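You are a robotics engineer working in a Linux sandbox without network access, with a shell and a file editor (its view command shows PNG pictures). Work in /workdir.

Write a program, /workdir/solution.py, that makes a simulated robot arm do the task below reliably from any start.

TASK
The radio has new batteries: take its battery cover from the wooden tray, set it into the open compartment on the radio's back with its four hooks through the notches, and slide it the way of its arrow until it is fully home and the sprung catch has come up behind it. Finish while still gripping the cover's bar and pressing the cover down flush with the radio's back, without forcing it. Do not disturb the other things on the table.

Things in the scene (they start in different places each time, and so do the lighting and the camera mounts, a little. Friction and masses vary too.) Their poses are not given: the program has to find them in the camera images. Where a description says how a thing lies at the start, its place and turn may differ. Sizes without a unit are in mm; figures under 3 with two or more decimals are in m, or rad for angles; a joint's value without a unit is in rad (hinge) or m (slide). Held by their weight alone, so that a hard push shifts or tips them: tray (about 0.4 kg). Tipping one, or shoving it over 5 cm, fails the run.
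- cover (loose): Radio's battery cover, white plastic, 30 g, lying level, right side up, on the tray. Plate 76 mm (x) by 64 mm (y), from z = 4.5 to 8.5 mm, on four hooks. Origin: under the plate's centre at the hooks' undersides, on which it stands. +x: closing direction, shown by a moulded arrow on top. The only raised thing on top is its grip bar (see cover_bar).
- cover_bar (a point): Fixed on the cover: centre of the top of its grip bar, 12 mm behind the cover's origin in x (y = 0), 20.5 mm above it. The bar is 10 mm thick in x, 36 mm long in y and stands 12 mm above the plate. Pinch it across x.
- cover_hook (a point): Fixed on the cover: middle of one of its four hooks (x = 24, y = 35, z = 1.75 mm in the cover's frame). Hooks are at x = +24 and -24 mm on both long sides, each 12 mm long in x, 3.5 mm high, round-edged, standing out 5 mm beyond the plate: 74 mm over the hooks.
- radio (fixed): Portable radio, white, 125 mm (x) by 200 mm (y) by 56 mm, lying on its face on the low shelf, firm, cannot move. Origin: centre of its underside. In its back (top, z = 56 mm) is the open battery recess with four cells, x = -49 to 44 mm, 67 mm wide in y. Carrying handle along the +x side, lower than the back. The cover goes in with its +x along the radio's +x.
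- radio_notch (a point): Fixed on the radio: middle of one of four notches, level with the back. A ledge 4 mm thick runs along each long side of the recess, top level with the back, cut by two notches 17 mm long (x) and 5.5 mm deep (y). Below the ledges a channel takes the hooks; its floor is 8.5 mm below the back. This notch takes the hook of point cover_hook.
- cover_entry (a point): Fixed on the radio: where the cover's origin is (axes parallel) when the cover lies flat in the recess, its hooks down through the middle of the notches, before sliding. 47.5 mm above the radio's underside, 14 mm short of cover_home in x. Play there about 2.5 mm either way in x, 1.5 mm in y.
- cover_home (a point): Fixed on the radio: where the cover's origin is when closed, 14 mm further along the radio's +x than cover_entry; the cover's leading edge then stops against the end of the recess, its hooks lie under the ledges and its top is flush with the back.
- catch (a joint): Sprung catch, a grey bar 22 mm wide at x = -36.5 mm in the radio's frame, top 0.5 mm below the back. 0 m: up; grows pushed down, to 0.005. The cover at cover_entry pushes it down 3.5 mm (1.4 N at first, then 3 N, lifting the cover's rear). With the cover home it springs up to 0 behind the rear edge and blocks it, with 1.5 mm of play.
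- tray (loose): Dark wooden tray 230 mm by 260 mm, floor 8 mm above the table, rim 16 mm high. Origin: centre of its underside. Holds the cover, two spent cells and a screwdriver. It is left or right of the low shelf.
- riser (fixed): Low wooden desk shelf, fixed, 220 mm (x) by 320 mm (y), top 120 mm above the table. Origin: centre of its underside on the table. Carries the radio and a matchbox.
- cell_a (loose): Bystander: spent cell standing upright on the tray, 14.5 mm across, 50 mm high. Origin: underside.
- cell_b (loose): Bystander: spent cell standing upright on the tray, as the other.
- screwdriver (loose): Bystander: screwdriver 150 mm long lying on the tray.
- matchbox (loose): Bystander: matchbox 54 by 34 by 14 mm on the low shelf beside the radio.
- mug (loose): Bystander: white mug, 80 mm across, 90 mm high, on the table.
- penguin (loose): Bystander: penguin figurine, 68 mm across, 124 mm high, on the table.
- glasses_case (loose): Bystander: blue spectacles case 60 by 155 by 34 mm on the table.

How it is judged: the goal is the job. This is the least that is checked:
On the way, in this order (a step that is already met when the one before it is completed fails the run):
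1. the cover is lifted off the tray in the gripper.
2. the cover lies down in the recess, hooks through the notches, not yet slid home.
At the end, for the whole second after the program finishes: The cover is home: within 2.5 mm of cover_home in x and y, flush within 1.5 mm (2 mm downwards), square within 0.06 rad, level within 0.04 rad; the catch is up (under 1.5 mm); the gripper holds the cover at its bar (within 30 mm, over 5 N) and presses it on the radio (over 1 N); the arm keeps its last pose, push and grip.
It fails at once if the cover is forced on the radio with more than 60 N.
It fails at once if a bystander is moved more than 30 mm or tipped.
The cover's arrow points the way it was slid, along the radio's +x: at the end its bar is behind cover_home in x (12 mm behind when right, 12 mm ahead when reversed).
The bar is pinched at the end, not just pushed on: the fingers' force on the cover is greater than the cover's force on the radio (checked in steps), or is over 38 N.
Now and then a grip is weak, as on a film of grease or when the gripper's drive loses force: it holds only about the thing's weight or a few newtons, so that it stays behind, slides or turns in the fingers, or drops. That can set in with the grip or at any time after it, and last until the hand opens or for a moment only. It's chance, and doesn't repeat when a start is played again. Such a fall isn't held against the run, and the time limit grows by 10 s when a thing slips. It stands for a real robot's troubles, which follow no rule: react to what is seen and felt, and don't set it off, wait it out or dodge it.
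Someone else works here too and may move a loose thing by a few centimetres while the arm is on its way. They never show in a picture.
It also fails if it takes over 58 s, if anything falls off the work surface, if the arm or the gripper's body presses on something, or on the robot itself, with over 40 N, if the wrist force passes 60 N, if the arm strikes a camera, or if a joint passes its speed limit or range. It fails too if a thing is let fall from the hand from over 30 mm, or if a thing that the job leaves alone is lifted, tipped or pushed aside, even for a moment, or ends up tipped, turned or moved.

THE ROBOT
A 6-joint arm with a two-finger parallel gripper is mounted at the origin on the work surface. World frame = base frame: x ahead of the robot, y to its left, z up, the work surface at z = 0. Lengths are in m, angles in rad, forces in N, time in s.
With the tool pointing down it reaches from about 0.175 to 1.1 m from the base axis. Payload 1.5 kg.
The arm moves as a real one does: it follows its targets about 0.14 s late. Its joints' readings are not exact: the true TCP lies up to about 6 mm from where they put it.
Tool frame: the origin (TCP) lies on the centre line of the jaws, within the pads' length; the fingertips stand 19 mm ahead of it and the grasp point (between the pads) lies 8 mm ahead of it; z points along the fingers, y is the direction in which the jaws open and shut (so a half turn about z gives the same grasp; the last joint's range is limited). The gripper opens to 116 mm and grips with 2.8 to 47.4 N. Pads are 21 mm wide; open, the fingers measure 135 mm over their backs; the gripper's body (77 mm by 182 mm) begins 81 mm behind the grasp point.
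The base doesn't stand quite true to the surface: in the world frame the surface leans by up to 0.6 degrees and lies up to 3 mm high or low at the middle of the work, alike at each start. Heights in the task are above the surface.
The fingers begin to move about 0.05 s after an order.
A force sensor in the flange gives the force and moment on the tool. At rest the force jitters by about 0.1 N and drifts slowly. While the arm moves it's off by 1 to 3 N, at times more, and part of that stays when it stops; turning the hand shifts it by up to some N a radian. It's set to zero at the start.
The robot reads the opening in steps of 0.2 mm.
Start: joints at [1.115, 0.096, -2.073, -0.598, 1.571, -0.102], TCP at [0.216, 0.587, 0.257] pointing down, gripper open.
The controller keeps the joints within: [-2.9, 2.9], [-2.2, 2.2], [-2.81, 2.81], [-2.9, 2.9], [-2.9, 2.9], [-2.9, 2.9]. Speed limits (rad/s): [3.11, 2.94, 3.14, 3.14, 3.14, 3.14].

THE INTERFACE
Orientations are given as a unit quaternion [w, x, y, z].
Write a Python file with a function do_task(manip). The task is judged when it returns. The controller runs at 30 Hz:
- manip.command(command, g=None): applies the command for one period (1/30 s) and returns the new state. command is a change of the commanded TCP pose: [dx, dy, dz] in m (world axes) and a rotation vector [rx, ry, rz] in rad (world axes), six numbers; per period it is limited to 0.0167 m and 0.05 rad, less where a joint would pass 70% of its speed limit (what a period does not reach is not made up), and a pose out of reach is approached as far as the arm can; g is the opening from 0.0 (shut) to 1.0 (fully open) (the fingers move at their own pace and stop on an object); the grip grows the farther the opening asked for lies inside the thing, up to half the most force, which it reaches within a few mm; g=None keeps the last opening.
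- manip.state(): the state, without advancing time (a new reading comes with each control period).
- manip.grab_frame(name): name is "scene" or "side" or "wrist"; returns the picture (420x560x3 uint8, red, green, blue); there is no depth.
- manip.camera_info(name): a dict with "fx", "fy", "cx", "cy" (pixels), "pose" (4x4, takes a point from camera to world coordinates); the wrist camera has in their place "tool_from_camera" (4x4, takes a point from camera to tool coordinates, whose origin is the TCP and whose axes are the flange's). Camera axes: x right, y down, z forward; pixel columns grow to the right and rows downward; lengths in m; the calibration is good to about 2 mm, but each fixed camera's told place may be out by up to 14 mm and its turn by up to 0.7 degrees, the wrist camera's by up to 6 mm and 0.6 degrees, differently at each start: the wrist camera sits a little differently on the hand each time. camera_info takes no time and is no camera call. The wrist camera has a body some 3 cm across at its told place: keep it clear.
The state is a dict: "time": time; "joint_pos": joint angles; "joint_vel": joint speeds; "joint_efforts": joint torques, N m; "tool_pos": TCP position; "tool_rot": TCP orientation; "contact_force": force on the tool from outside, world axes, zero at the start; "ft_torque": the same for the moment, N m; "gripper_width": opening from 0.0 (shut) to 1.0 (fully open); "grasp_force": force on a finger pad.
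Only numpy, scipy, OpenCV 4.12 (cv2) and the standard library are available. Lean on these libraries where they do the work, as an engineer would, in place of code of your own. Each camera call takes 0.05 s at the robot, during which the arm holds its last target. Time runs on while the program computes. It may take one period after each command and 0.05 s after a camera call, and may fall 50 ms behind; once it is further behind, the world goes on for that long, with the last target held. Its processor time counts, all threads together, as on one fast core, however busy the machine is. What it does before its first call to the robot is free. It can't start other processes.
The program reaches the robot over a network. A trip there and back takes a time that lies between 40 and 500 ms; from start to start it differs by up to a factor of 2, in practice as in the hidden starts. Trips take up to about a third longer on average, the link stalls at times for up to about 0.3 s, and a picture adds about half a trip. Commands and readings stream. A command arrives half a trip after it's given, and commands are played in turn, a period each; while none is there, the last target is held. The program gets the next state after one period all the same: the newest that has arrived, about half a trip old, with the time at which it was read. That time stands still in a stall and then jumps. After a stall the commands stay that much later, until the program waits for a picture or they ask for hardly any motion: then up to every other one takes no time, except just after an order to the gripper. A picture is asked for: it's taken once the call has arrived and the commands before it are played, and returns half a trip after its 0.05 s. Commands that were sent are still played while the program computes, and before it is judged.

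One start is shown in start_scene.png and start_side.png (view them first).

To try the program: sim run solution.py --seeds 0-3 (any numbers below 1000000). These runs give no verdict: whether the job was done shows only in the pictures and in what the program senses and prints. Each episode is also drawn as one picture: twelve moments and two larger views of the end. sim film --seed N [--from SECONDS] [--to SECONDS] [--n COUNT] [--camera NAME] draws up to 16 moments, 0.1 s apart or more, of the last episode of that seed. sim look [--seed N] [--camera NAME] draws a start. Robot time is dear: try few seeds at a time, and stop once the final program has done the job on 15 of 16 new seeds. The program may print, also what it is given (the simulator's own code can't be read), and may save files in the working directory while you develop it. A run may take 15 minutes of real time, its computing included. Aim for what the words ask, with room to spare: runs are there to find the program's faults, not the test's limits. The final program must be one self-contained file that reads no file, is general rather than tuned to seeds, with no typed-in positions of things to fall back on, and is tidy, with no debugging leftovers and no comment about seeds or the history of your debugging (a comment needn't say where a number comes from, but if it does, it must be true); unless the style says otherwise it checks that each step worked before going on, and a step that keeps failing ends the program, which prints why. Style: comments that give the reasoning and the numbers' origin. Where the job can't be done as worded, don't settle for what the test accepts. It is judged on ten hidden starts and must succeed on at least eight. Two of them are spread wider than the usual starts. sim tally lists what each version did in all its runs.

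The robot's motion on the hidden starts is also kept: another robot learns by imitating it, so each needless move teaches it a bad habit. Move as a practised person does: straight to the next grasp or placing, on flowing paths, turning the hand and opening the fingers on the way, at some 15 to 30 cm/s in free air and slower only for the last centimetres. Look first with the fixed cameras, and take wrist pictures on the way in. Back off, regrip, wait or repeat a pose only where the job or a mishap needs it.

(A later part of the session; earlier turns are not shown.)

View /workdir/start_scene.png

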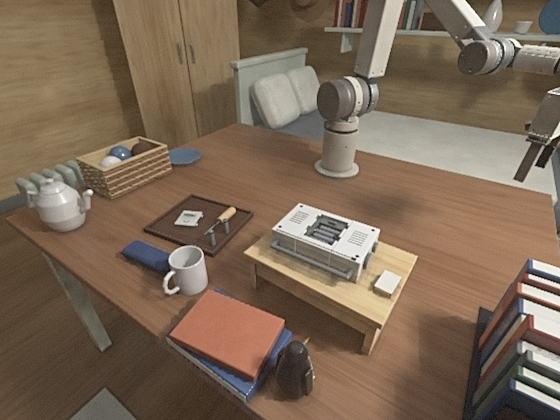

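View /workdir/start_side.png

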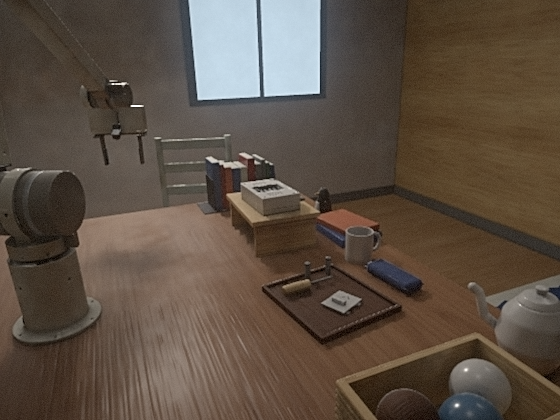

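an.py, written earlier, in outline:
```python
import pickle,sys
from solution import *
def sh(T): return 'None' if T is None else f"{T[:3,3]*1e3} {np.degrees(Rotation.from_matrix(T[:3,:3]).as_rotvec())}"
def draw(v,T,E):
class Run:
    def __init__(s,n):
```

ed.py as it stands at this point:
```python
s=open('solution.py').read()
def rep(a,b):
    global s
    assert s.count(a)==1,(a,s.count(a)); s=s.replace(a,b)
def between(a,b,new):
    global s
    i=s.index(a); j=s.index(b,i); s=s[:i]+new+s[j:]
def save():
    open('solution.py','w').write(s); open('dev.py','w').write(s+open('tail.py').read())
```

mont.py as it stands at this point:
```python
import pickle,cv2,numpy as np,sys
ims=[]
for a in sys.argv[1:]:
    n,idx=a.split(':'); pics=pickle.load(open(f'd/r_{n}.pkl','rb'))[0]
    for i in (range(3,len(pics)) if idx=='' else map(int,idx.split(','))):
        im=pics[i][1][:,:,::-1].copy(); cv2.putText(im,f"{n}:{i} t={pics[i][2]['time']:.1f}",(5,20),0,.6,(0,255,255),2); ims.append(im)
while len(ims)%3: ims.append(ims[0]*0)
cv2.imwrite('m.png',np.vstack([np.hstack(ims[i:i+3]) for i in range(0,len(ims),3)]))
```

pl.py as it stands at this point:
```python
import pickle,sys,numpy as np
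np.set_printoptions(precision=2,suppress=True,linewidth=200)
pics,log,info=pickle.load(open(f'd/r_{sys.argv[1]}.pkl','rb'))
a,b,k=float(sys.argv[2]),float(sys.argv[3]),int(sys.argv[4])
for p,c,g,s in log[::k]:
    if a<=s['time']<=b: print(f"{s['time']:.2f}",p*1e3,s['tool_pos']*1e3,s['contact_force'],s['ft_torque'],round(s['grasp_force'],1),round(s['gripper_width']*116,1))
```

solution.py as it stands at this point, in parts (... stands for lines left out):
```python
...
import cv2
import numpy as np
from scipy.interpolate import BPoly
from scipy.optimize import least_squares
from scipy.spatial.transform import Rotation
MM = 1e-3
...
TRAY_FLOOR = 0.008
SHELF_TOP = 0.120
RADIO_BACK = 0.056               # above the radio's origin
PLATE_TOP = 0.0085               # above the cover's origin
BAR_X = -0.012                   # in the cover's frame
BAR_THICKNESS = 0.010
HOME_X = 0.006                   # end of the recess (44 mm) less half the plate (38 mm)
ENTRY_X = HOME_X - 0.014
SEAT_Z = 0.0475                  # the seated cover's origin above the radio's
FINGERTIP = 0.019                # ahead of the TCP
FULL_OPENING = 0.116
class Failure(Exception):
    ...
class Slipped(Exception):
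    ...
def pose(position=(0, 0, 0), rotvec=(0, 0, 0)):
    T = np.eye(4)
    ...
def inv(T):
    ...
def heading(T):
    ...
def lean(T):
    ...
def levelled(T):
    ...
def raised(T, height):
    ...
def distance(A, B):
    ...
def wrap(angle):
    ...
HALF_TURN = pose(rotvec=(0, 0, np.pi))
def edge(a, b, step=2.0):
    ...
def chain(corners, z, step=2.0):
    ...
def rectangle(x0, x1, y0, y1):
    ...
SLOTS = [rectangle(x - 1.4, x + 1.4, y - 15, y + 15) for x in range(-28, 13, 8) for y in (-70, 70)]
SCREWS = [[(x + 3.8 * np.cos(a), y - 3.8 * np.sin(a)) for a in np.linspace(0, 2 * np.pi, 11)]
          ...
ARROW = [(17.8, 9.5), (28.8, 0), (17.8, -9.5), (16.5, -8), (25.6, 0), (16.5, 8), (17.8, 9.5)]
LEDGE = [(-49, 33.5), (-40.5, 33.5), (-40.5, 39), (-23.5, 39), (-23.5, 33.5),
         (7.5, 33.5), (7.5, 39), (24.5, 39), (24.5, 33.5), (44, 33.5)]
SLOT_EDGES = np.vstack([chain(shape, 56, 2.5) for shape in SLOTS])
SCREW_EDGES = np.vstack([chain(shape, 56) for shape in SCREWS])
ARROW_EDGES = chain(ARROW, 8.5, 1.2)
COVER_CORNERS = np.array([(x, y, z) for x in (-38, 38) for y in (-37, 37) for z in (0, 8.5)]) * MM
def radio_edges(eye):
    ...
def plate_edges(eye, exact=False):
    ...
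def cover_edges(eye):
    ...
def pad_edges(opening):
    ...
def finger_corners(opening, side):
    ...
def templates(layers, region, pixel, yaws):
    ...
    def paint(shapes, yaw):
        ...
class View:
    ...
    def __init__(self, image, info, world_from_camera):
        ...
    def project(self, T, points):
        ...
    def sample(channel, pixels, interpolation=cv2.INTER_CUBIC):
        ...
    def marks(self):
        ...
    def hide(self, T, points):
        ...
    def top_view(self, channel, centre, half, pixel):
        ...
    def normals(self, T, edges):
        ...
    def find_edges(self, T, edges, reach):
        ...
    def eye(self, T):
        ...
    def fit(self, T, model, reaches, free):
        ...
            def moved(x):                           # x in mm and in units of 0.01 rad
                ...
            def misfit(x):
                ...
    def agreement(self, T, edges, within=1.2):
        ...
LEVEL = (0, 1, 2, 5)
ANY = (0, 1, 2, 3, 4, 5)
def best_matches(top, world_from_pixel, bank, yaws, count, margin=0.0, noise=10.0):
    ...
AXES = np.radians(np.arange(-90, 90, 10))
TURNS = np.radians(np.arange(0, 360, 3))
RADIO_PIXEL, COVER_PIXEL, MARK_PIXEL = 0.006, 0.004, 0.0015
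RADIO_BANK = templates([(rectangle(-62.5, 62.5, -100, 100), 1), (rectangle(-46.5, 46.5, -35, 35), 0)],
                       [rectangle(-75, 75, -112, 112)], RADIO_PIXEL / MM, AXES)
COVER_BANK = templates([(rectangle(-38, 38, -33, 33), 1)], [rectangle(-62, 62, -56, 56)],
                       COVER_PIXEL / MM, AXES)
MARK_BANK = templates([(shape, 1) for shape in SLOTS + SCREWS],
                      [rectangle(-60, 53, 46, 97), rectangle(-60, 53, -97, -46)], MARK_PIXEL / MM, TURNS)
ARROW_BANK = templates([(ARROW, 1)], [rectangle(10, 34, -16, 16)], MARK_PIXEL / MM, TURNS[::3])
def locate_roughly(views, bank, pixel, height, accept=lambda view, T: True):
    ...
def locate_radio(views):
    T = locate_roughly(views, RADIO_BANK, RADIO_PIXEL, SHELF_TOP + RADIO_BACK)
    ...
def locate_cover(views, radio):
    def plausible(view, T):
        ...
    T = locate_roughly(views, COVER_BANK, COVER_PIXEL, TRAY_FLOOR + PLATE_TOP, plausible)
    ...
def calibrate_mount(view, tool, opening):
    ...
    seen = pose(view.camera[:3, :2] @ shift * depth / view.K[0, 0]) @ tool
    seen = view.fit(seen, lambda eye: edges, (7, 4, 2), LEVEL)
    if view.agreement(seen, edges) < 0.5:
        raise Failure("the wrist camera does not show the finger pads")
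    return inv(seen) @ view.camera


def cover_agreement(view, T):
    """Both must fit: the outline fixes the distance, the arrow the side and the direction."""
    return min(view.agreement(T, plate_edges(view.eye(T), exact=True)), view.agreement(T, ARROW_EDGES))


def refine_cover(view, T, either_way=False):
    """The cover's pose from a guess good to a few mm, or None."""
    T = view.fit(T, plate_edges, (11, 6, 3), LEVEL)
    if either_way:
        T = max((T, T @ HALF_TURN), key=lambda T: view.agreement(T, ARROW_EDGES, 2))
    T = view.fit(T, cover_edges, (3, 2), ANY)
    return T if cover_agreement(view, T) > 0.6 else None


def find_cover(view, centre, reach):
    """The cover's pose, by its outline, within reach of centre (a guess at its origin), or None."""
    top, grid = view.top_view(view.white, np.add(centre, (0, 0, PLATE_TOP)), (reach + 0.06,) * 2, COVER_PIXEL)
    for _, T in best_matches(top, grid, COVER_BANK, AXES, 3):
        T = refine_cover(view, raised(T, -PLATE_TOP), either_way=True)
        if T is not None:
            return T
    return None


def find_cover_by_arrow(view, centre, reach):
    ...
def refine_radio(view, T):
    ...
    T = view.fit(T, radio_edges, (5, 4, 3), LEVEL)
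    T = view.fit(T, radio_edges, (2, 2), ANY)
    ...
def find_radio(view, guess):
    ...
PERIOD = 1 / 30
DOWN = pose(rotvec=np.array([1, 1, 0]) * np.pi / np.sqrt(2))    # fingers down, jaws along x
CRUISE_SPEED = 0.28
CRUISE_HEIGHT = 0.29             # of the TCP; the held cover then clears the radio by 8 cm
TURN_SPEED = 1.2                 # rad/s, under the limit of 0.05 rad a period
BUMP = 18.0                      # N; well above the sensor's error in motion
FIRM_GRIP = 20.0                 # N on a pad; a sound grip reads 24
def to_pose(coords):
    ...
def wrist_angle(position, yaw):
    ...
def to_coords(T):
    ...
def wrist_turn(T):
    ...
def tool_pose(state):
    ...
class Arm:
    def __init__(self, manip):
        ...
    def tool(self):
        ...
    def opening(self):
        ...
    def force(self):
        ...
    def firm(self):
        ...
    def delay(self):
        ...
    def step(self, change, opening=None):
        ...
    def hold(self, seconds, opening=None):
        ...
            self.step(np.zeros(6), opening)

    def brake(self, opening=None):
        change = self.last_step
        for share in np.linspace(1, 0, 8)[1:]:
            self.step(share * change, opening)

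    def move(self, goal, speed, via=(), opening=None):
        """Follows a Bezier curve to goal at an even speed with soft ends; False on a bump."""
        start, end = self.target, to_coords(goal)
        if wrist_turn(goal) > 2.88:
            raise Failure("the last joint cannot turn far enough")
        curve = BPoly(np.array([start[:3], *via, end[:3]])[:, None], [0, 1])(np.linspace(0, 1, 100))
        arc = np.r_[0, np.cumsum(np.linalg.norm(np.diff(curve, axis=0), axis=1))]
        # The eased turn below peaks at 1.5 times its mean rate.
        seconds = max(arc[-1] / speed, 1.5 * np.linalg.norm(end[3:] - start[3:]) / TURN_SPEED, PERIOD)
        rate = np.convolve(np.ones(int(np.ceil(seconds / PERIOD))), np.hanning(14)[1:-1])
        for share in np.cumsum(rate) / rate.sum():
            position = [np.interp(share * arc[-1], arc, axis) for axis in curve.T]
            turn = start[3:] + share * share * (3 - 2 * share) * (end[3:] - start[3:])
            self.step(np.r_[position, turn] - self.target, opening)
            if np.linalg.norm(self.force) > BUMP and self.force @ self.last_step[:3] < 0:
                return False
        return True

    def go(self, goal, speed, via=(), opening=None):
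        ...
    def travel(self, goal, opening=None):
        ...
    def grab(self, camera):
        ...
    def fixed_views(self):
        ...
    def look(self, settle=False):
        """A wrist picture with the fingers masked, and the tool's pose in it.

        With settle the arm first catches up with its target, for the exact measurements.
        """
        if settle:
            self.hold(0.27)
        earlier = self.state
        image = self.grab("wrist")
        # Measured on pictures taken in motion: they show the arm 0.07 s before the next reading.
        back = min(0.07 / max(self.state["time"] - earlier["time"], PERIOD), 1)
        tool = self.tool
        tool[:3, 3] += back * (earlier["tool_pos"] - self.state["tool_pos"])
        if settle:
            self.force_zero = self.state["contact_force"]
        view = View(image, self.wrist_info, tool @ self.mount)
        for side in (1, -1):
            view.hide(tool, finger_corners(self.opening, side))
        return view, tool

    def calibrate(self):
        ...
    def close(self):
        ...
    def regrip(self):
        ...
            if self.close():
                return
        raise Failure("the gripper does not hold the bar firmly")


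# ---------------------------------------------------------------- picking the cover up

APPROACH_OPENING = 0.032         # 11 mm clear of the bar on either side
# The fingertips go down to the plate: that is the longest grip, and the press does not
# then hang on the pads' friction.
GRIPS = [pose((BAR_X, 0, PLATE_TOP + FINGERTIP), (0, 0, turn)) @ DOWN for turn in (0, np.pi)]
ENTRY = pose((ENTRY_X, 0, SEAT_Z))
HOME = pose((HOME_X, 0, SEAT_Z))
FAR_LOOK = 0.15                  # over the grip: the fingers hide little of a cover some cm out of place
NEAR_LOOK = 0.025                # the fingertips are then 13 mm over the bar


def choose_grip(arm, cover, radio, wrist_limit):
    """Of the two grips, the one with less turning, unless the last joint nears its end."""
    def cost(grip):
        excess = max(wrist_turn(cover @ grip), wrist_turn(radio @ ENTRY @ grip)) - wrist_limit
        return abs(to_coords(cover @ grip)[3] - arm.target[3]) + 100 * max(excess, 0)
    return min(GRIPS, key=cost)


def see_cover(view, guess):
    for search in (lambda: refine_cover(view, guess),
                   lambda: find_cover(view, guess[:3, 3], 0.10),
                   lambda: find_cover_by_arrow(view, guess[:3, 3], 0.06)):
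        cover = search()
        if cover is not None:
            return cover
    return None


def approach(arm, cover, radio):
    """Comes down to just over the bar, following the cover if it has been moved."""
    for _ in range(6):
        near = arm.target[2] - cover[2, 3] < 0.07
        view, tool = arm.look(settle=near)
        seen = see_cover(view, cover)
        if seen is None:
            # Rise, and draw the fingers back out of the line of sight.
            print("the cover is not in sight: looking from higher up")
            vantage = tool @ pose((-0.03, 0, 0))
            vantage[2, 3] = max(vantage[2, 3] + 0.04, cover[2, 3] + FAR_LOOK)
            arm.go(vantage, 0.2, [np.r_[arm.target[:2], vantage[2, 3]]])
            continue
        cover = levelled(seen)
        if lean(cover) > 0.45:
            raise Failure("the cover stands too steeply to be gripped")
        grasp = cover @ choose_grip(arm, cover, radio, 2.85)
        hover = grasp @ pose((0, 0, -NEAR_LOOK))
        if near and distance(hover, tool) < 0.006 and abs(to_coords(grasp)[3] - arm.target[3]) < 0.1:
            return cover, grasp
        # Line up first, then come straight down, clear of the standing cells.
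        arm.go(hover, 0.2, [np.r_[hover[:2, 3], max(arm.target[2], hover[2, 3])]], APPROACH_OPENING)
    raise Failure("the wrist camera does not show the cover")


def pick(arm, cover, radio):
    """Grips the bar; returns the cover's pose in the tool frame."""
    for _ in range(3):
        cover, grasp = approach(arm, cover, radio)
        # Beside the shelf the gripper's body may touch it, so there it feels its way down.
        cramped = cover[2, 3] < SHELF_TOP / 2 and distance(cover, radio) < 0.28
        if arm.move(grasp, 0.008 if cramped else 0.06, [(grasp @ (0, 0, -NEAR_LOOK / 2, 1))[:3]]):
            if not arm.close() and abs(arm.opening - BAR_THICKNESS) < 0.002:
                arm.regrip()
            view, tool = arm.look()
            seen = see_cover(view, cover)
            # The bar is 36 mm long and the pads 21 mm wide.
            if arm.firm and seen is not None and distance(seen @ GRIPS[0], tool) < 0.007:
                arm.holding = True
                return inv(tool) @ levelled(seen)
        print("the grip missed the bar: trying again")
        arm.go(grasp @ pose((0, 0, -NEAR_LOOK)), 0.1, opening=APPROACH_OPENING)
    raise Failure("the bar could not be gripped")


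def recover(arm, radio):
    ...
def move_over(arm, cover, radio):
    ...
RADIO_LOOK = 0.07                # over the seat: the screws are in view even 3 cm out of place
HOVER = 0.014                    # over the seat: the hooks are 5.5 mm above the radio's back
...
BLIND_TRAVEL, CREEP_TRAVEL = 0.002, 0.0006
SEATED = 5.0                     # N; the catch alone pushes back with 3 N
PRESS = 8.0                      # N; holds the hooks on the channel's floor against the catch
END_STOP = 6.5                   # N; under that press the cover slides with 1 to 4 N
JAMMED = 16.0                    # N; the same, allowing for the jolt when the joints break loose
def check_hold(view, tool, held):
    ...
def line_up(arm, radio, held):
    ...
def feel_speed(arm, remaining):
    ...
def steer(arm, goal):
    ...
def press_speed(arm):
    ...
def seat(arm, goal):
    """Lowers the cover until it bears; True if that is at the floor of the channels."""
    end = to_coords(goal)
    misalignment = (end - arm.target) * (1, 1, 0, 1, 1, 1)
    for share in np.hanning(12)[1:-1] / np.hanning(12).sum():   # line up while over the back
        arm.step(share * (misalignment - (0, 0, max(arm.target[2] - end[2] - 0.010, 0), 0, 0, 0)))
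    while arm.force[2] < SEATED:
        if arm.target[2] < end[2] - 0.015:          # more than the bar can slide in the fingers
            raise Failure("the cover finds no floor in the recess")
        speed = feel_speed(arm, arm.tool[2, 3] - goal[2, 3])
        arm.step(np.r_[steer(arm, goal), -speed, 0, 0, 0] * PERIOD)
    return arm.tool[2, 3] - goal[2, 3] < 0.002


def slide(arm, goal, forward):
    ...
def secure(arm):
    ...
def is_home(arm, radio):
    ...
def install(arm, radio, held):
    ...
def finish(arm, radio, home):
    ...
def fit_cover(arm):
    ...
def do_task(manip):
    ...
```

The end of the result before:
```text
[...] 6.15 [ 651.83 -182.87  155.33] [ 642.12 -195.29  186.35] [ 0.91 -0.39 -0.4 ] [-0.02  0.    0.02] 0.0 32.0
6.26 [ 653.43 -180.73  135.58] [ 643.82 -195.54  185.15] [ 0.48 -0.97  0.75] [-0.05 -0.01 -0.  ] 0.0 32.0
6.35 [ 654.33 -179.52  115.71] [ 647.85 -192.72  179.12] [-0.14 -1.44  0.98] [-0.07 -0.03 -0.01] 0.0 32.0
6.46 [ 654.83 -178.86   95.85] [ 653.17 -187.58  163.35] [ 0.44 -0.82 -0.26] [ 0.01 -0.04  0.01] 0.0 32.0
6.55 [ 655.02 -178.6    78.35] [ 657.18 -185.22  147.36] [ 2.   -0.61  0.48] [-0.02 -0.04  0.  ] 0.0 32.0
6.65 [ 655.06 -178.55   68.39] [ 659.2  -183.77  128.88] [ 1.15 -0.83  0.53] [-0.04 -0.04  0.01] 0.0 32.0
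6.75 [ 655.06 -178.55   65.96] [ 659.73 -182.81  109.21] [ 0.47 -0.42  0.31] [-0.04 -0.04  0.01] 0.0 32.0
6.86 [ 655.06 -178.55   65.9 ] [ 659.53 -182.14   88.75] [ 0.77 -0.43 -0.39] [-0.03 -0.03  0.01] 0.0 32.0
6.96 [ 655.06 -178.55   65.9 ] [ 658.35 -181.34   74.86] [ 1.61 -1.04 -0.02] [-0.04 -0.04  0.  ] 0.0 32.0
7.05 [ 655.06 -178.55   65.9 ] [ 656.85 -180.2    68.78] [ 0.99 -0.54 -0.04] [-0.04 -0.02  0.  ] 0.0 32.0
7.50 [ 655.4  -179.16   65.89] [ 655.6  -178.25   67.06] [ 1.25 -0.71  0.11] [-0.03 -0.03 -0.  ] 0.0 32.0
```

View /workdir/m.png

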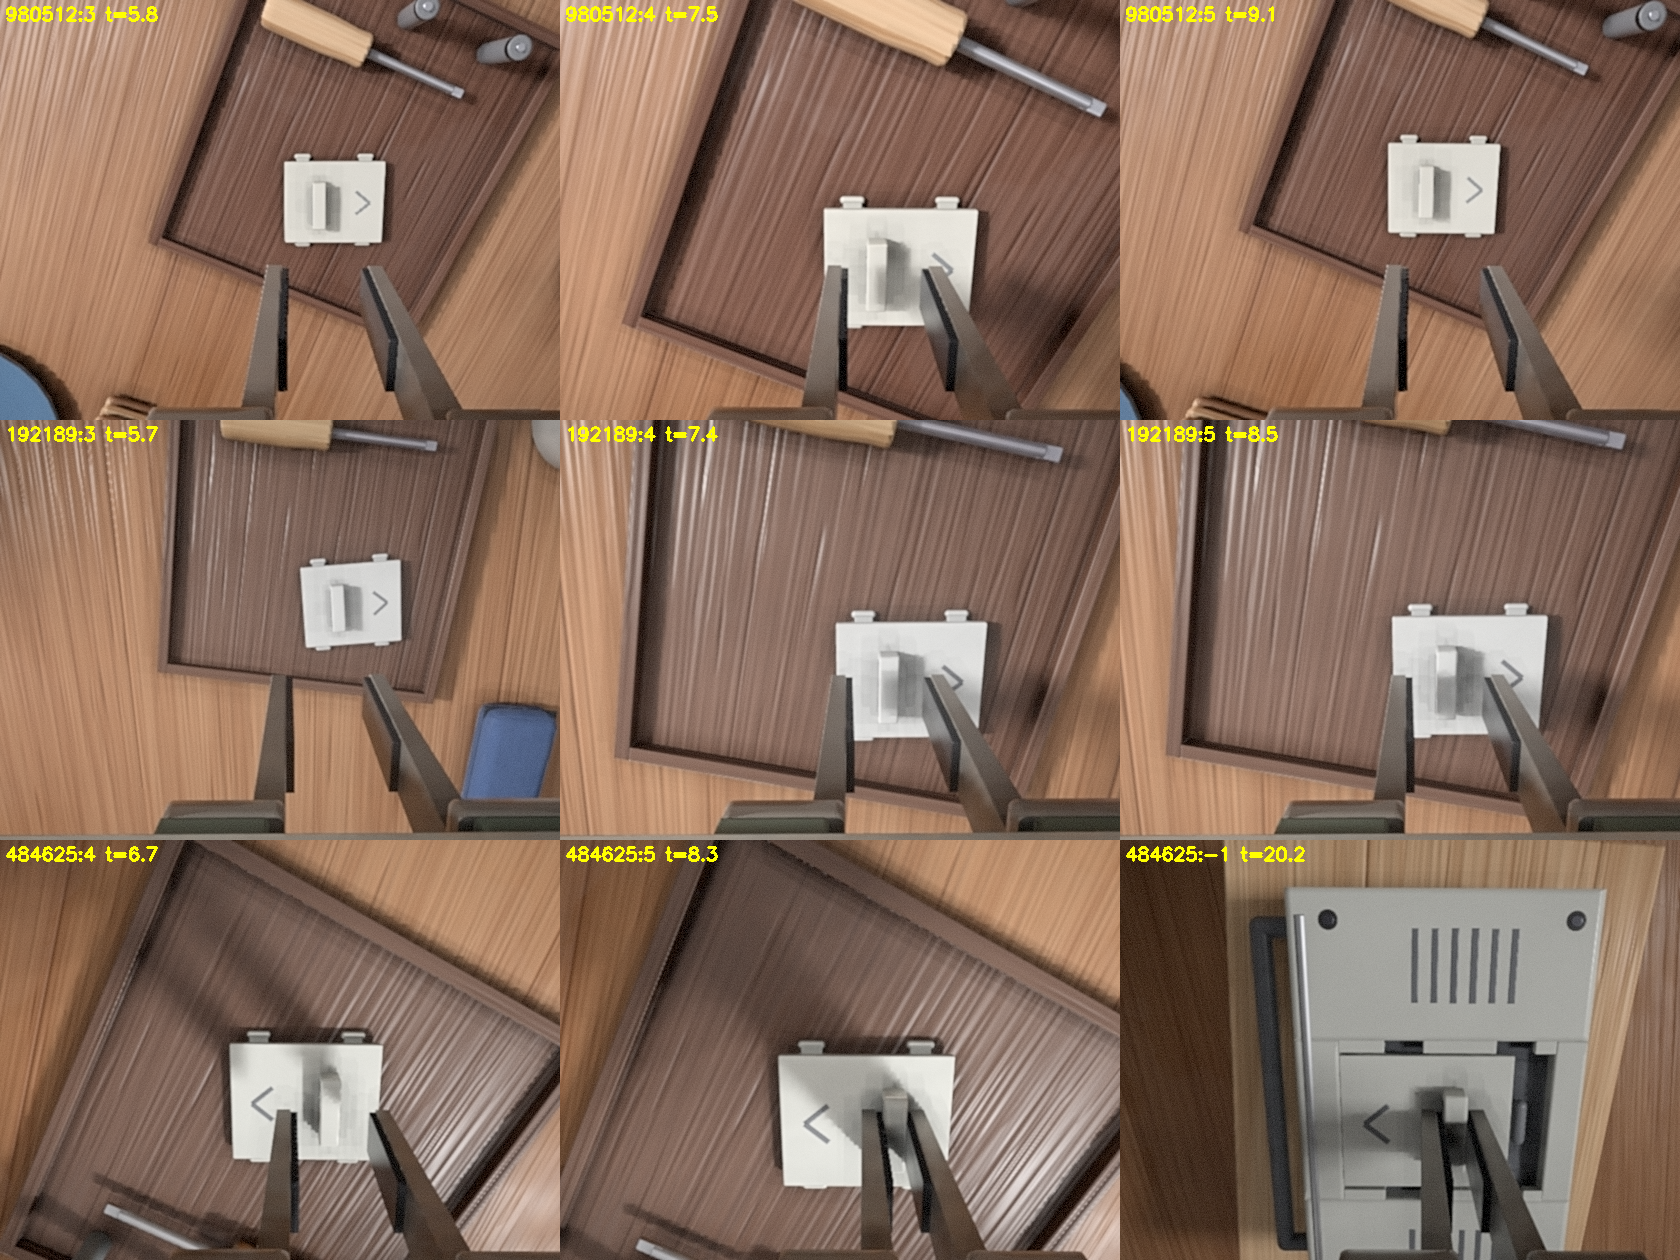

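```bash
cd /workdir; cat > an4.py <<'E'
from an import *
res={}
for n in (192189,994497,2379,893644,980512,358433,581180,484625,42091,613174,924173,541327):
    R=Run(n); N=len(R.pics)
    for kind,i,j in (('c',3,N-4),('r',N-3,N-2)):
        v,t=R.V(i);w,u=R.V(j)
        if kind=='c':
            B=see_cover(w,u@inv(GRIPS[0]) if n!=484625 else u@inv(GRIPS[1]));A=find_cover(v,B[:3,3],.05)
        else:
            g=levelled(u@inv(GRIPS[n==484625])@inv(ENTRY));g[2,3]=.122
            B=find_radio(w,g)@ENTRY;A=find_radio(v,g)@ENTRY
        e=R.log[R.pics[i][3]-1][3];s=R.pics[i][2];dt=s['time']-e['time'];E=tool_pose(e)
        d=inv(t)@E;rv=Rotation.from_matrix(d[:3,:3]).as_rotvec()
        for tau in (0,.04,.07,.1):
            for rot in (0,1):
                a=tau/dt;T=t@pose(d[:3,3]*a,rv*a*rot)
                res.setdefault((kind,tau,rot),[]).append((T@inv(t)@A-B)[:3,3]*1e3)
for k,v in res.items():
    v=np.array(v);print(k,'mean',v.mean(0),'xy',np.linalg.norm(v[:,:2],axis=1).round(1))
E
python3 an4.py
```

```text
Traceback (most recent call last):
  File "/workdir/an4.py", line 11, in <module>
    B=find_radio(w,g)@ENTRY;A=find_radio(v,g)@ENTRY
                              ~~~~~~~~~~~~~~~^~~~~~
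ValueError: matmul: Input operand 0 does not have enough dimensions (has 0, gufunc core with signature (n?,k),(k,m?)->(n?,m?) requires 1)
```

```bash
cd /workdir; python3 - <<'E'
s=open('an4.py').read()
s=s.replace("            B=find_radio(w,g)@ENTRY;A=find_radio(v,g)@ENTRY","""            if find_radio(v,g) is None: print('unmasked fail',n,N)
            v.hide(t@inv(GRIPS[n==484625]),COVER_CORNERS);w.hide(u@inv(GRIPS[n==484625]),COVER_CORNERS)
            A=find_radio(v,g)
            if A is None: print('fail',n);continue
            print(n,round(v.agreement(A,SLOT_EDGES),2),round(v.agreement(A,SCREW_EDGES),2),v.find_edges(A,SCREW_EDGES,2)[4].sum(),len(SCREW_EDGES))
            B=find_radio(w,g)@ENTRY;A=A@ENTRY""")
open('an4.py','w').write(s)
E
python3 an4.py
```

```text
192189 1.0 1.0 29 40
994497 1.0 1.0 26 40
2379 1.0 1.0 30 40
893644 1.0 1.0 26 40
unmasked fail 980512 11
980512 1.0 1.0 20 40
358433 1.0 1.0 30 40
581180 1.0 1.0 30 40
484625 0.97 0.83 30 40
42091 1.0 1.0 30 40
613174 1.0 1.0 30 40
924173 1.0 1.0 30 40
541327 1.0 1.0 30 40
('c', 0, 0) mean [ 2.13 -1.23 -1.66] xy [1.7 1.6 4.2 3.  4.1 2.5 1.2 3.2 3.7 2.1 4.3 1.3]
('c', 0, 1) mean [ 2.13 -1.23 -1.66] xy [1.7 1.6 4.2 3.  4.1 2.5 1.2 3.2 3.7 2.1 4.3 1.3]
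('c', 0.04, 0) mean [0.97 1.27 2.05] xy [4.1 1.8 2.6 1.1 2.9 3.1 2.3 0.7 2.  0.9 3.5 0.6]
('c', 0.04, 1) mean [1.02 1.25 2.06] xy [4.  2.  2.6 1.  2.9 3.2 2.2 0.7 2.  0.8 3.5 0.8]
('c', 0.07, 0) mean [0.1  3.15 4.84] xy [8.4 2.4 3.2 2.4 7.1 4.3 3.8 1.2 1.7 1.5 4.1 1.4]
('c', 0.07, 1) mean [0.18 3.12 4.85] xy [8.3 2.7 3.2 2.4 7.1 4.3 3.6 1.2 1.6 1.5 4.  1.6]
('c', 0.1, 0) mean [-0.77  5.03  7.62] xy [12.7  3.2  4.9  4.4 11.6  5.8  5.3  3.1  2.6  2.7  5.3  2.3]
('c', 0.1, 1) mean [-0.65  4.98  7.64] xy [12.6  3.5  4.8  4.4 11.5  5.8  5.1  3.   2.5  2.7  5.2  2.6]
('r', 0, 0) mean [ 0.26  1.23 -0.22] xy [6.5 6.1 6.6 5.8 6.2 6.4 6.  8.3 5.2 7.  7.9 7.3]
('r', 0, 1) mean [ 0.26  1.23 -0.22] xy [6.5 6.1 6.6 5.8 6.2 6.4 6.  8.3 5.2 7.  7.9 7.3]
('r', 0.04, 0) mean [0.63 0.38 0.43] xy [1.4 1.6 1.6 1.6 2.4 1.7 1.5 3.7 1.  2.7 3.3 2.1]
('r', 0.04, 1) mean [0.62 0.38 0.43] xy [1.4 1.6 1.6 1.6 2.4 1.7 1.5 3.7 1.  2.6 3.3 2. ]
('r', 0.07, 0) mean [ 0.92 -0.26  0.93] xy [2.8 1.9 2.5 3.1 3.5 2.6 2.  0.7 3.8 0.9 1.7 3. ]
('r', 0.07, 1) mean [ 0.89 -0.25  0.93] xy [2.8 1.9 2.5 3.1 3.5 2.6 2.  0.6 3.9 0.9 1.6 3. ]
('r', 0.1, 0) mean [ 1.2  -0.9   1.42] xy [6.6 5.2 6.3 6.5 6.8 6.1 5.4 3.5 7.5 4.  4.5 7. ]
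('r', 0.1, 1) mean [ 1.16 -0.89  1.42] xy [6.6 5.2 6.3 6.5 6.7 6.1 5.4 3.5 7.6 4.1 4.5 7. ]
```

```bash
cd /workdir; python3 - <<'E'
from ed import *
rep('''        # Measured on pictures taken in motion: they show the arm 0.07 s before the next reading.
        back = min(0.07 / max(self.state["time"] - earlier["time"], PERIOD), 1)
''','''        # The picture shows the arm at the start of the camera's 0.05 s, the reading at their end.
        back = 0.05 / max(self.state["time"] - earlier["time"], 0.05)
''')
rep("def move(self, goal, speed, via=(), opening=None):","def move(self, goal, speed, via=(), opening=None, ramp=0.4):")
rep("np.hanning(14)[1:-1])","np.hanning(round(ramp / PERIOD) + 2)[1:-1])")
rep("0.008 if cramped else 0.06, [(grasp @ (0, 0, -NEAR_LOOK / 2, 1))[:3]]):","0.008 if cramped else 0.1, [(grasp @ (0, 0, -NEAR_LOOK, 1))[:3]], ramp=0.7):")
rep("PLATE_TOP + FINGERTIP)","PLATE_TOP + FINGERTIP + 0.0005)")
rep("APPROACH_OPENING = 0.032         # 11 mm clear","APPROACH_OPENING = 0.030         # 10 mm clear")
rep("distance(hover, tool) < 0.006","distance(hover, tool) < 0.008")
between("def cover_agreement","def find_cover(view",'''def cover_agreement(view, T):
    """Both must fit: the outline fixes the distance, the arrow the side and the direction."""
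    return min(view.agreement(T, plate_edges(view.eye(T), exact=True)), view.agreement(T, ARROW_EDGES))


def follow_cover(view, T):
    """The cover's pose from an earlier one good to a few mm, or None.

    A finger may hide the arrow now, so a well-fitting outline is enough.
    """
    T = view.fit(view.fit(T, plate_edges, (11, 6, 3), LEVEL), cover_edges, (3, 2), ANY)
    fits = cover_agreement(view, T) > 0.6 or view.agreement(T, plate_edges(view.eye(T), exact=True)) > 0.9
    return T if fits else None


''')
rep('''        T = refine_cover(view, raised(T, -PLATE_TOP), either_way=True)
        if T is not None:
            return T
''','''        T = view.fit(raised(T, -PLATE_TOP), plate_edges, (11, 6, 3), LEVEL)
        T = max((T, T @ HALF_TURN), key=lambda T: view.agreement(T, ARROW_EDGES, 2))
        T = view.fit(T, cover_edges, (3, 2), ANY)
        if cover_agreement(view, T) > 0.6:
            return T
''')
between("def see_cover","def approach",'''def see_cover(view, guess, known):
    """The cover's pose near guess, or None; known if guess is from a wrist picture."""
    cover = follow_cover(view, guess) if known else None
    if cover is None:
        cover = find_cover(view, guess[:3, 3], 0.10)
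    if cover is None:
        cover = find_cover_by_arrow(view, guess[:3, 3], 0.06)
    return cover


''')
rep("seen = see_cover(view, cover)\n        if seen is None:","seen = see_cover(view, cover, known=near)\n        if seen is None:")
rep("seen = see_cover(view, cover)\n","seen = see_cover(view, cover, known=True)\n")
rep('''        speed = feel_speed(arm, arm.tool[2, 3] - goal[2, 3])
''','''        speed = feel_speed(arm, arm.tool[2, 3] - goal[2, 3])
        # The hooks wait over the notches until the hand is within their play.
        if arm.target[2] > end[2] + 0.009 and distance(arm.tool, goal) > 0.0012:
            speed /= 4
''')
rep("# The hooks wait over the notches until the hand is within their play.","# Over the notches it slows down while the hand is not yet within the hooks' play.")
save()
E
cat > inj.py <<'E'

# ---- fault injection
_mode=MODE
_travel=Arm.travel; _done=[0]
def _release(arm,T,held,then):
    arm.holding=False
    _travel(arm,raised(T@inv(held),0.018)); arm.hold(0.3); arm.hold(0.4,0.04)
    print('  released at',sh(T))
    arm.go(raised(arm.tool,0.05),0.2); _travel(arm,then(arm.tool),0.0); arm.hold(.3)
    raise Slipped
_pick=pick
def pick(arm,cover,radio):
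    held=_pick(arm,cover,radio); _done[0]+=1
    _st.update(arm=arm,cover=cover,radio=radio,held=held); return held
_st={}
def travel(arm,goal,opening=None):
    if arm.holding and _done[0]==1 and not _st.get('fired'):
        radio,cover,held=_st['radio'],_st['cover'],_st['held']; sg=np.sign(radio[1,3]-cover[1,3])
        def high(dy):
            def f(t): T=t.copy();T[:3,:3]=goal[:3,:3];T[1,3]+=dy*sg;T[2,3]=.27;return T
            return f
        if _mode=='stay':
            _st['fired']=1; arm.holding=False; arm.hold(.1,0.014); arm.go(raised(arm.tool,.02),.2,opening=.014);arm.holding=True; return _travel(arm,goal,0.0)
        if _mode=='table':
            _st['fired']=1; _release(arm,pose((min(cover[0,3],radio[0,3])-0.2,(cover[1,3]+radio[1,3])/2-sg*.05,0.0),(0,0,0.9)),held,high(.06))
        if _mode=='radio':
            _st['fired']=1; _release(arm,radio@pose((-0.005,-0.062*sg,0.056),(0,0,0.3)),held,high(.05))
    _travel(arm,goal,opening)
Arm.travel=travel
_seat=seat
def seat(arm,goal):
    if not _st.get('fired'):
        if _mode=='hover': _st['fired']=1; arm.holding=False; arm.hold(.4,0.02); arm.go(raised(arm.tool,.012),.05); arm.holding=True; arm.hold(.8,0.0)
        if _mode=='jamy': _st['fired']=1; goal=pose((0,.004,0))@goal
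        if _mode=='jamx': _st['fired']=1; goal=pose((.006,0,0))@goal
        if _mode=='edge': _st['fired']=1; goal=pose((0,.002,0))@goal
    return _seat(arm,goal)
E
cat > mk.sh <<'E'
cat dev.py > dev_$1.py; sed "s/MODE/'$1'/" inj.py >> dev_$1.py
E
for m in stay table radio hover jamy jamx edge; do sh mk.sh $m; done
sim run dev_stay.py --seeds 1; sim run dev_table.py --seeds 3; sim run dev_radio.py --seeds 0; sim run dev_hover.py --seeds 5; sim run dev_jamy.py --seeds 11
```

```text
seed 1: ran (24.06 s, 0.79 s of it while the program computed)
  peaks (forces smoothed over 0.04 s; joint_speed as a share of its limit): {'wrist_N': 19.62, 'joint_speed': 0.28}
  printed:
      [4.0] see_cover maxF 0 [581.27  88.85  10.96] [-0.33 -1.13 12.22] ag 1.00 moved 8.9
      [5.5] see_cover maxF 0 [580.27  88.26   9.37] [-0.55 -0.38 11.94] ag 1.00 moved 1.2
      [7.1] see_cover maxF 0 [579.92  88.12   9.2 ] [-0.51 -0.16 11.62] ag 1.00 moved 0.4
      [7.1] pick maxF 3 off [-1.05  0.01  0.75] F [-0.08  0.22 -0.  ] grip 24 q6 -1.74 delay 0.28
    the cover slipped out of the fingers
      [8.8] recover maxF 3 [579.86  87.84   9.96] [-0.4  -0.52 11.59]
      [9.1] see_cover maxF 0 [579.88  87.82   9.88] [-0.31 -0.64 11.63] ag 1.00 moved 0.0
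      [10.1] see_cover maxF 0 [579.44  88.25   9.26] [-0.61 -0.38 11.64] ag 1.00 moved 0.6
      [11.7] see_cover maxF 0 [578.94  88.02   9.16] [-0.49 -0.22 11.3 ] ag 1.00 moved 0.5
      [11.7] pick maxF 3 off [-0.53  0.02  0.65] F [ 0.13 -0.11  0.07] grip 24 q6 -1.74 delay 0.28
      [15.6] line_up maxF 3 [ 565.25 -315.72  121.23] [0.  0.  6.2] coarse err 9 res [ 0.14 -1.44 15.18]
      [18.2] seat maxF 5 True [0.67 0.78 0.14] F [-0.74  0.92  5.25]
      [21.8] slide maxF 21 -0.56 [ 0.53  0.29 -0.05] F [-6.91  0.54 12.56]
      [22.0] is_home maxF 0 True F [-10.06   1.33  14.76] grip 24
    the cover is home
      after [-10.31   1.09  14.58]
    ID 613174
seed 1 drawn, picture: /workdir/pics/film_38_1.png
1 run
seed 3: ran (24.38 s, 0.71 s of it while the program computed)
  peaks (forces smoothed over 0.04 s; joint_speed as a share of its limit): {'wrist_N': 1.6, 'joint_speed': 0.57}
  printed:
      [3.4] see_cover maxF 0 [418.58 244.35  12.62] [  0.68   0.11 -36.63] ag 1.00 moved 14.4
      [4.9] see_cover maxF 0 [418.47 243.02  10.01] [  0.17   0.03 -36.55] ag 1.00 moved 1.3
      [6.5] see_cover maxF 0 [417.9  243.18   9.91] [  0.5    0.22 -36.98] ag 0.97 moved 0.6
      [6.5] pick maxF 2 off [-0.24 -0.1   0.88] F [0.21 0.38 0.04] grip 24 q6 -0.52 delay 0.30
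      released at [209.    7.5   0. ] [ 0.    0.   51.57]
    the cover slipped out of the fingers
      [16.5] recover maxF 3 [280.43   6.85   5.14] [-1.5   0.25 61.02]
      [16.8] see_cover maxF 0 [281.47  10.99   4.93] [-1.27 -0.06 60.98] ag 1.00 moved 4.3
      [18.3] see_cover maxF 0 [281.04  10.6    2.11] [-0.85  0.54 61.12] ag 1.00 moved 0.6
      [19.2] see_cover maxF 0 [281.02  10.59   2.17] [-0.56  0.44 61.07] ag 1.00 moved 0.0
      [20.1] see_cover maxF 0 [281.11  10.59   2.23] [-0.39 -0.12 61.02] ag 1.00 moved 0.1
      [21.0] see_cover maxF 0 [281.11  10.6    2.24] [-0.34 -0.06 60.95] ag 1.00 moved 0.0
      [21.9] see_cover maxF 0 [281.1   10.62   2.25] [-0.41 -0.11 60.9 ] ag 1.00 moved 0.0
    stopped: the wrist camera does not show the cover
      after [-0.29  0.16  0.14]
    ID 541327
seed 3 drawn, picture: /workdir/pics/film_39_3.png
1 run
seed 0: ran (19.82 s, 2.79 s of it while the program computed)
  peaks (forces smoothed over 0.04 s; joint_speed as a share of its limit): {'wrist_N': 40.16, 'joint_speed': 0.59}
  printed:
      [4.7] see_cover maxF 0 [ 451.39 -167.05   13.05] [  0.12  -0.66 -22.05] ag 1.00 moved 16.1
      [6.2] see_cover maxF 0 [ 450.94 -166.95    9.76] [  0.24   0.57 -22.07] ag 1.00 moved 0.5
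      [7.7] see_cover maxF 0 [ 449.6  -166.71    9.32] [ -0.01   0.41 -22.67] ag 0.97 moved 1.4
      [7.7] pick maxF 2 off [-0.92 -0.18  0.89] F [-0.29 -0.06  0.34] grip 24 q6 -1.68 delay 0.29
      released at [440. 211. 176.] [ 0.    0.   17.19]
    the cover slipped out of the fingers
      [17.1] recover maxF 4 [463.31 185.02  98.83] [-14.89 -27.65  17.8 ]
      [17.7] see_cover maxF 0 [480.73 132.82  95.76] [  6.    46.96 146.87] ag 0.44 moved 55.0
    stopped: the cover stands too steeply to be gripped
      after [ -4.99 -23.42  21.62]
    ID 42091
seed 0 drawn, picture: /workdir/pics/film_40_0.png
1 run
seed 5: stopped at 15.30 s: the force at the wrist passed 60 N (15.3 s, 1.88 s of it while the program computed)
  peaks (forces smoothed over 0.04 s; joint_speed as a share of its limit): {'wrist_N': 61.28, 'joint_speed': 0.29}
  printed:
      [3.1] see_cover maxF 0 [420.05 289.44  14.09] [ 1.01 -0.74 -7.08] ag 1.00 moved 8.9
      [4.6] see_cover maxF 0 [419.69 287.66  10.96] [ 0.84 -0.18 -7.4 ] ag 1.00 moved 1.8
      [6.2] see_cover maxF 0 [419.78 287.57  10.59] [ 0.51 -0.08 -7.55] ag 1.00 moved 0.1
      [6.2] pick maxF 2 off [-0.6  -0.21  1.43] F [ 0.27 -0.3  -0.1 ] grip 24 q6 -0.95 delay 0.29
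      [11.0] line_up maxF 1 [ 405.6  -360.67  121.79] [ 0.    0.   -6.42] coarse err 6 res [ 1.73 -0.83 17.55]
    the cover slipped out of the fingers
      [14.0] recover maxF 1 [ 412.34 -377.34  126.56] [ 7.35 -9.1  -4.44]
      [14.6] see_cover maxF 0 [ 411.11 -375.73  130.67] [ 8.96 -7.9  -4.03] ag 0.65 moved 2.0
seed 5 drawn, picture: /workdir/pics/film_41_5.png
1 run
seed 11: ran (25.37 s, 0.67 s of it while the program computed)
  peaks (forces smoothed over 0.04 s; joint_speed as a share of its limit): {'wrist_N': 21.18, 'joint_speed': 0.33}
  printed:
      [5.3] see_cover maxF 0 [ 388.56 -313.26   11.19] [-0.1   0.38 19.3 ] ag 1.00 moved 3.3
      [6.8] see_cover maxF 0 [ 388.18 -312.09    8.91] [-0.75  1.15 19.27] ag 1.00 moved 1.2
      [8.5] see_cover maxF 0 [ 387.85 -313.      8.69] [-0.55  1.04 19.4 ] ag 0.97 moved 1.0
      [8.5] pick maxF 6 off [ 1.58 -0.04  0.86] F [ 0.08 -0.55  1.58] grip 24 q6 0.41 delay 0.32
      [13.2] line_up maxF 4 [387.47 268.04 121.88] [ 0.    0.   -6.72] coarse err 14 res [ 0.86  2.37 16.65]
      [14.8] seat maxF 6 False [0.18 1.21 8.97] F [-1.8  -1.34  5.94]
    the cover caught on the rim of the recess
      [16.1] line_up maxF 4 [387.65 268.11 122.3 ] [ 0.    0.   -6.72] coarse err 0 res [-0.98 -0.34 13.08]
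      [18.9] seat maxF 6 True [ 0.13 -0.15  0.27] F [-1.11 -1.    5.05]
      [23.0] slide maxF 21 -0.59 [ 0.53 -0.55 -0.12] F [-6.93 -1.11 13.29]
      [23.2] is_home maxF 0 True F [-11.48  -1.99  16.87] grip 27
    the cover is home
      after [-12.4   -2.75  17.35]
    ID 484625
seed 11 drawn, picture: /workdir/pics/film_42_11.png
1 run
```

```bash
cd /workdir; python3 mont.py 42091:5,6,7,-1 541327:6,7,8,9,-1; python3 pl.py 541327 17 20.2 6
```

View /workdir/m.png

View /workdir/pics/film_41_5.png

```text
17.18 [275.46  -0.22 140.6 ] [349.18   4.01 287.92] [ 0.17 -1.36  0.36] [-0.06  0.07 -0.  ] 0.0 29.9
17.38 [275.61   0.35 100.92] [350.02   5.85 262.48] [ 0.5  -2.55  0.13] [-0.06  0.06 -0.02] 0.0 29.9
17.58 [275.64   0.5   66.02] [349.65   6.91 221.01] [-0.31 -1.71 -0.14] [-0.07  0.06 -0.02] 0.0 29.9
17.77 [275.64   0.5   57.93] [348.95   7.3  184.25] [ 0.71 -1.25 -0.48] [-0.07  0.07 -0.03] 0.0 29.9
17.98 [275.64   0.5   57.93] [347.03   7.65 164.24] [-0.22 -2.05 -0.62] [-0.06  0.07 -0.02] 0.0 29.9
18.42 [275.38   0.23  57.45] [348.9    7.3  165.36] [-0.1  -2.13  0.1 ] [-0.07  0.05 -0.02] 0.0 29.9
18.62 [275.24   0.09  55.23] [349.01   7.28 165.47] [ 0.16 -1.8  -0.17] [-0.07  0.07 -0.01] 0.0 29.9
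18.82 [275.24   0.09  55.11] [349.96   7.1  165.12] [-0.04 -1.9  -0.31] [-0.06  0.06 -0.01] 0.0 29.9
19.25 [275.24   0.09  55.11] [348.8    7.32 162.86] [ 0.08 -1.93 -0.12] [-0.06  0.07 -0.02] 0.0 29.9
19.45 [275.22   0.09  55.16] [348.79   7.31 162.86] [-0.07 -2.1  -0.04] [-0.06  0.06 -0.01] 0.0 29.9
19.65 [275.21   0.09  55.17] [348.8    6.91 162.86] [ 0.19 -1.94  0.12] [-0.06  0.05 -0.03] 0.0 29.9
19.85 [275.21   0.09  55.17] [348.81   6.66 162.86] [ 0.04 -2.09 -0.08] [-0.06  0.06 -0.  ] 0.0 29.9
```

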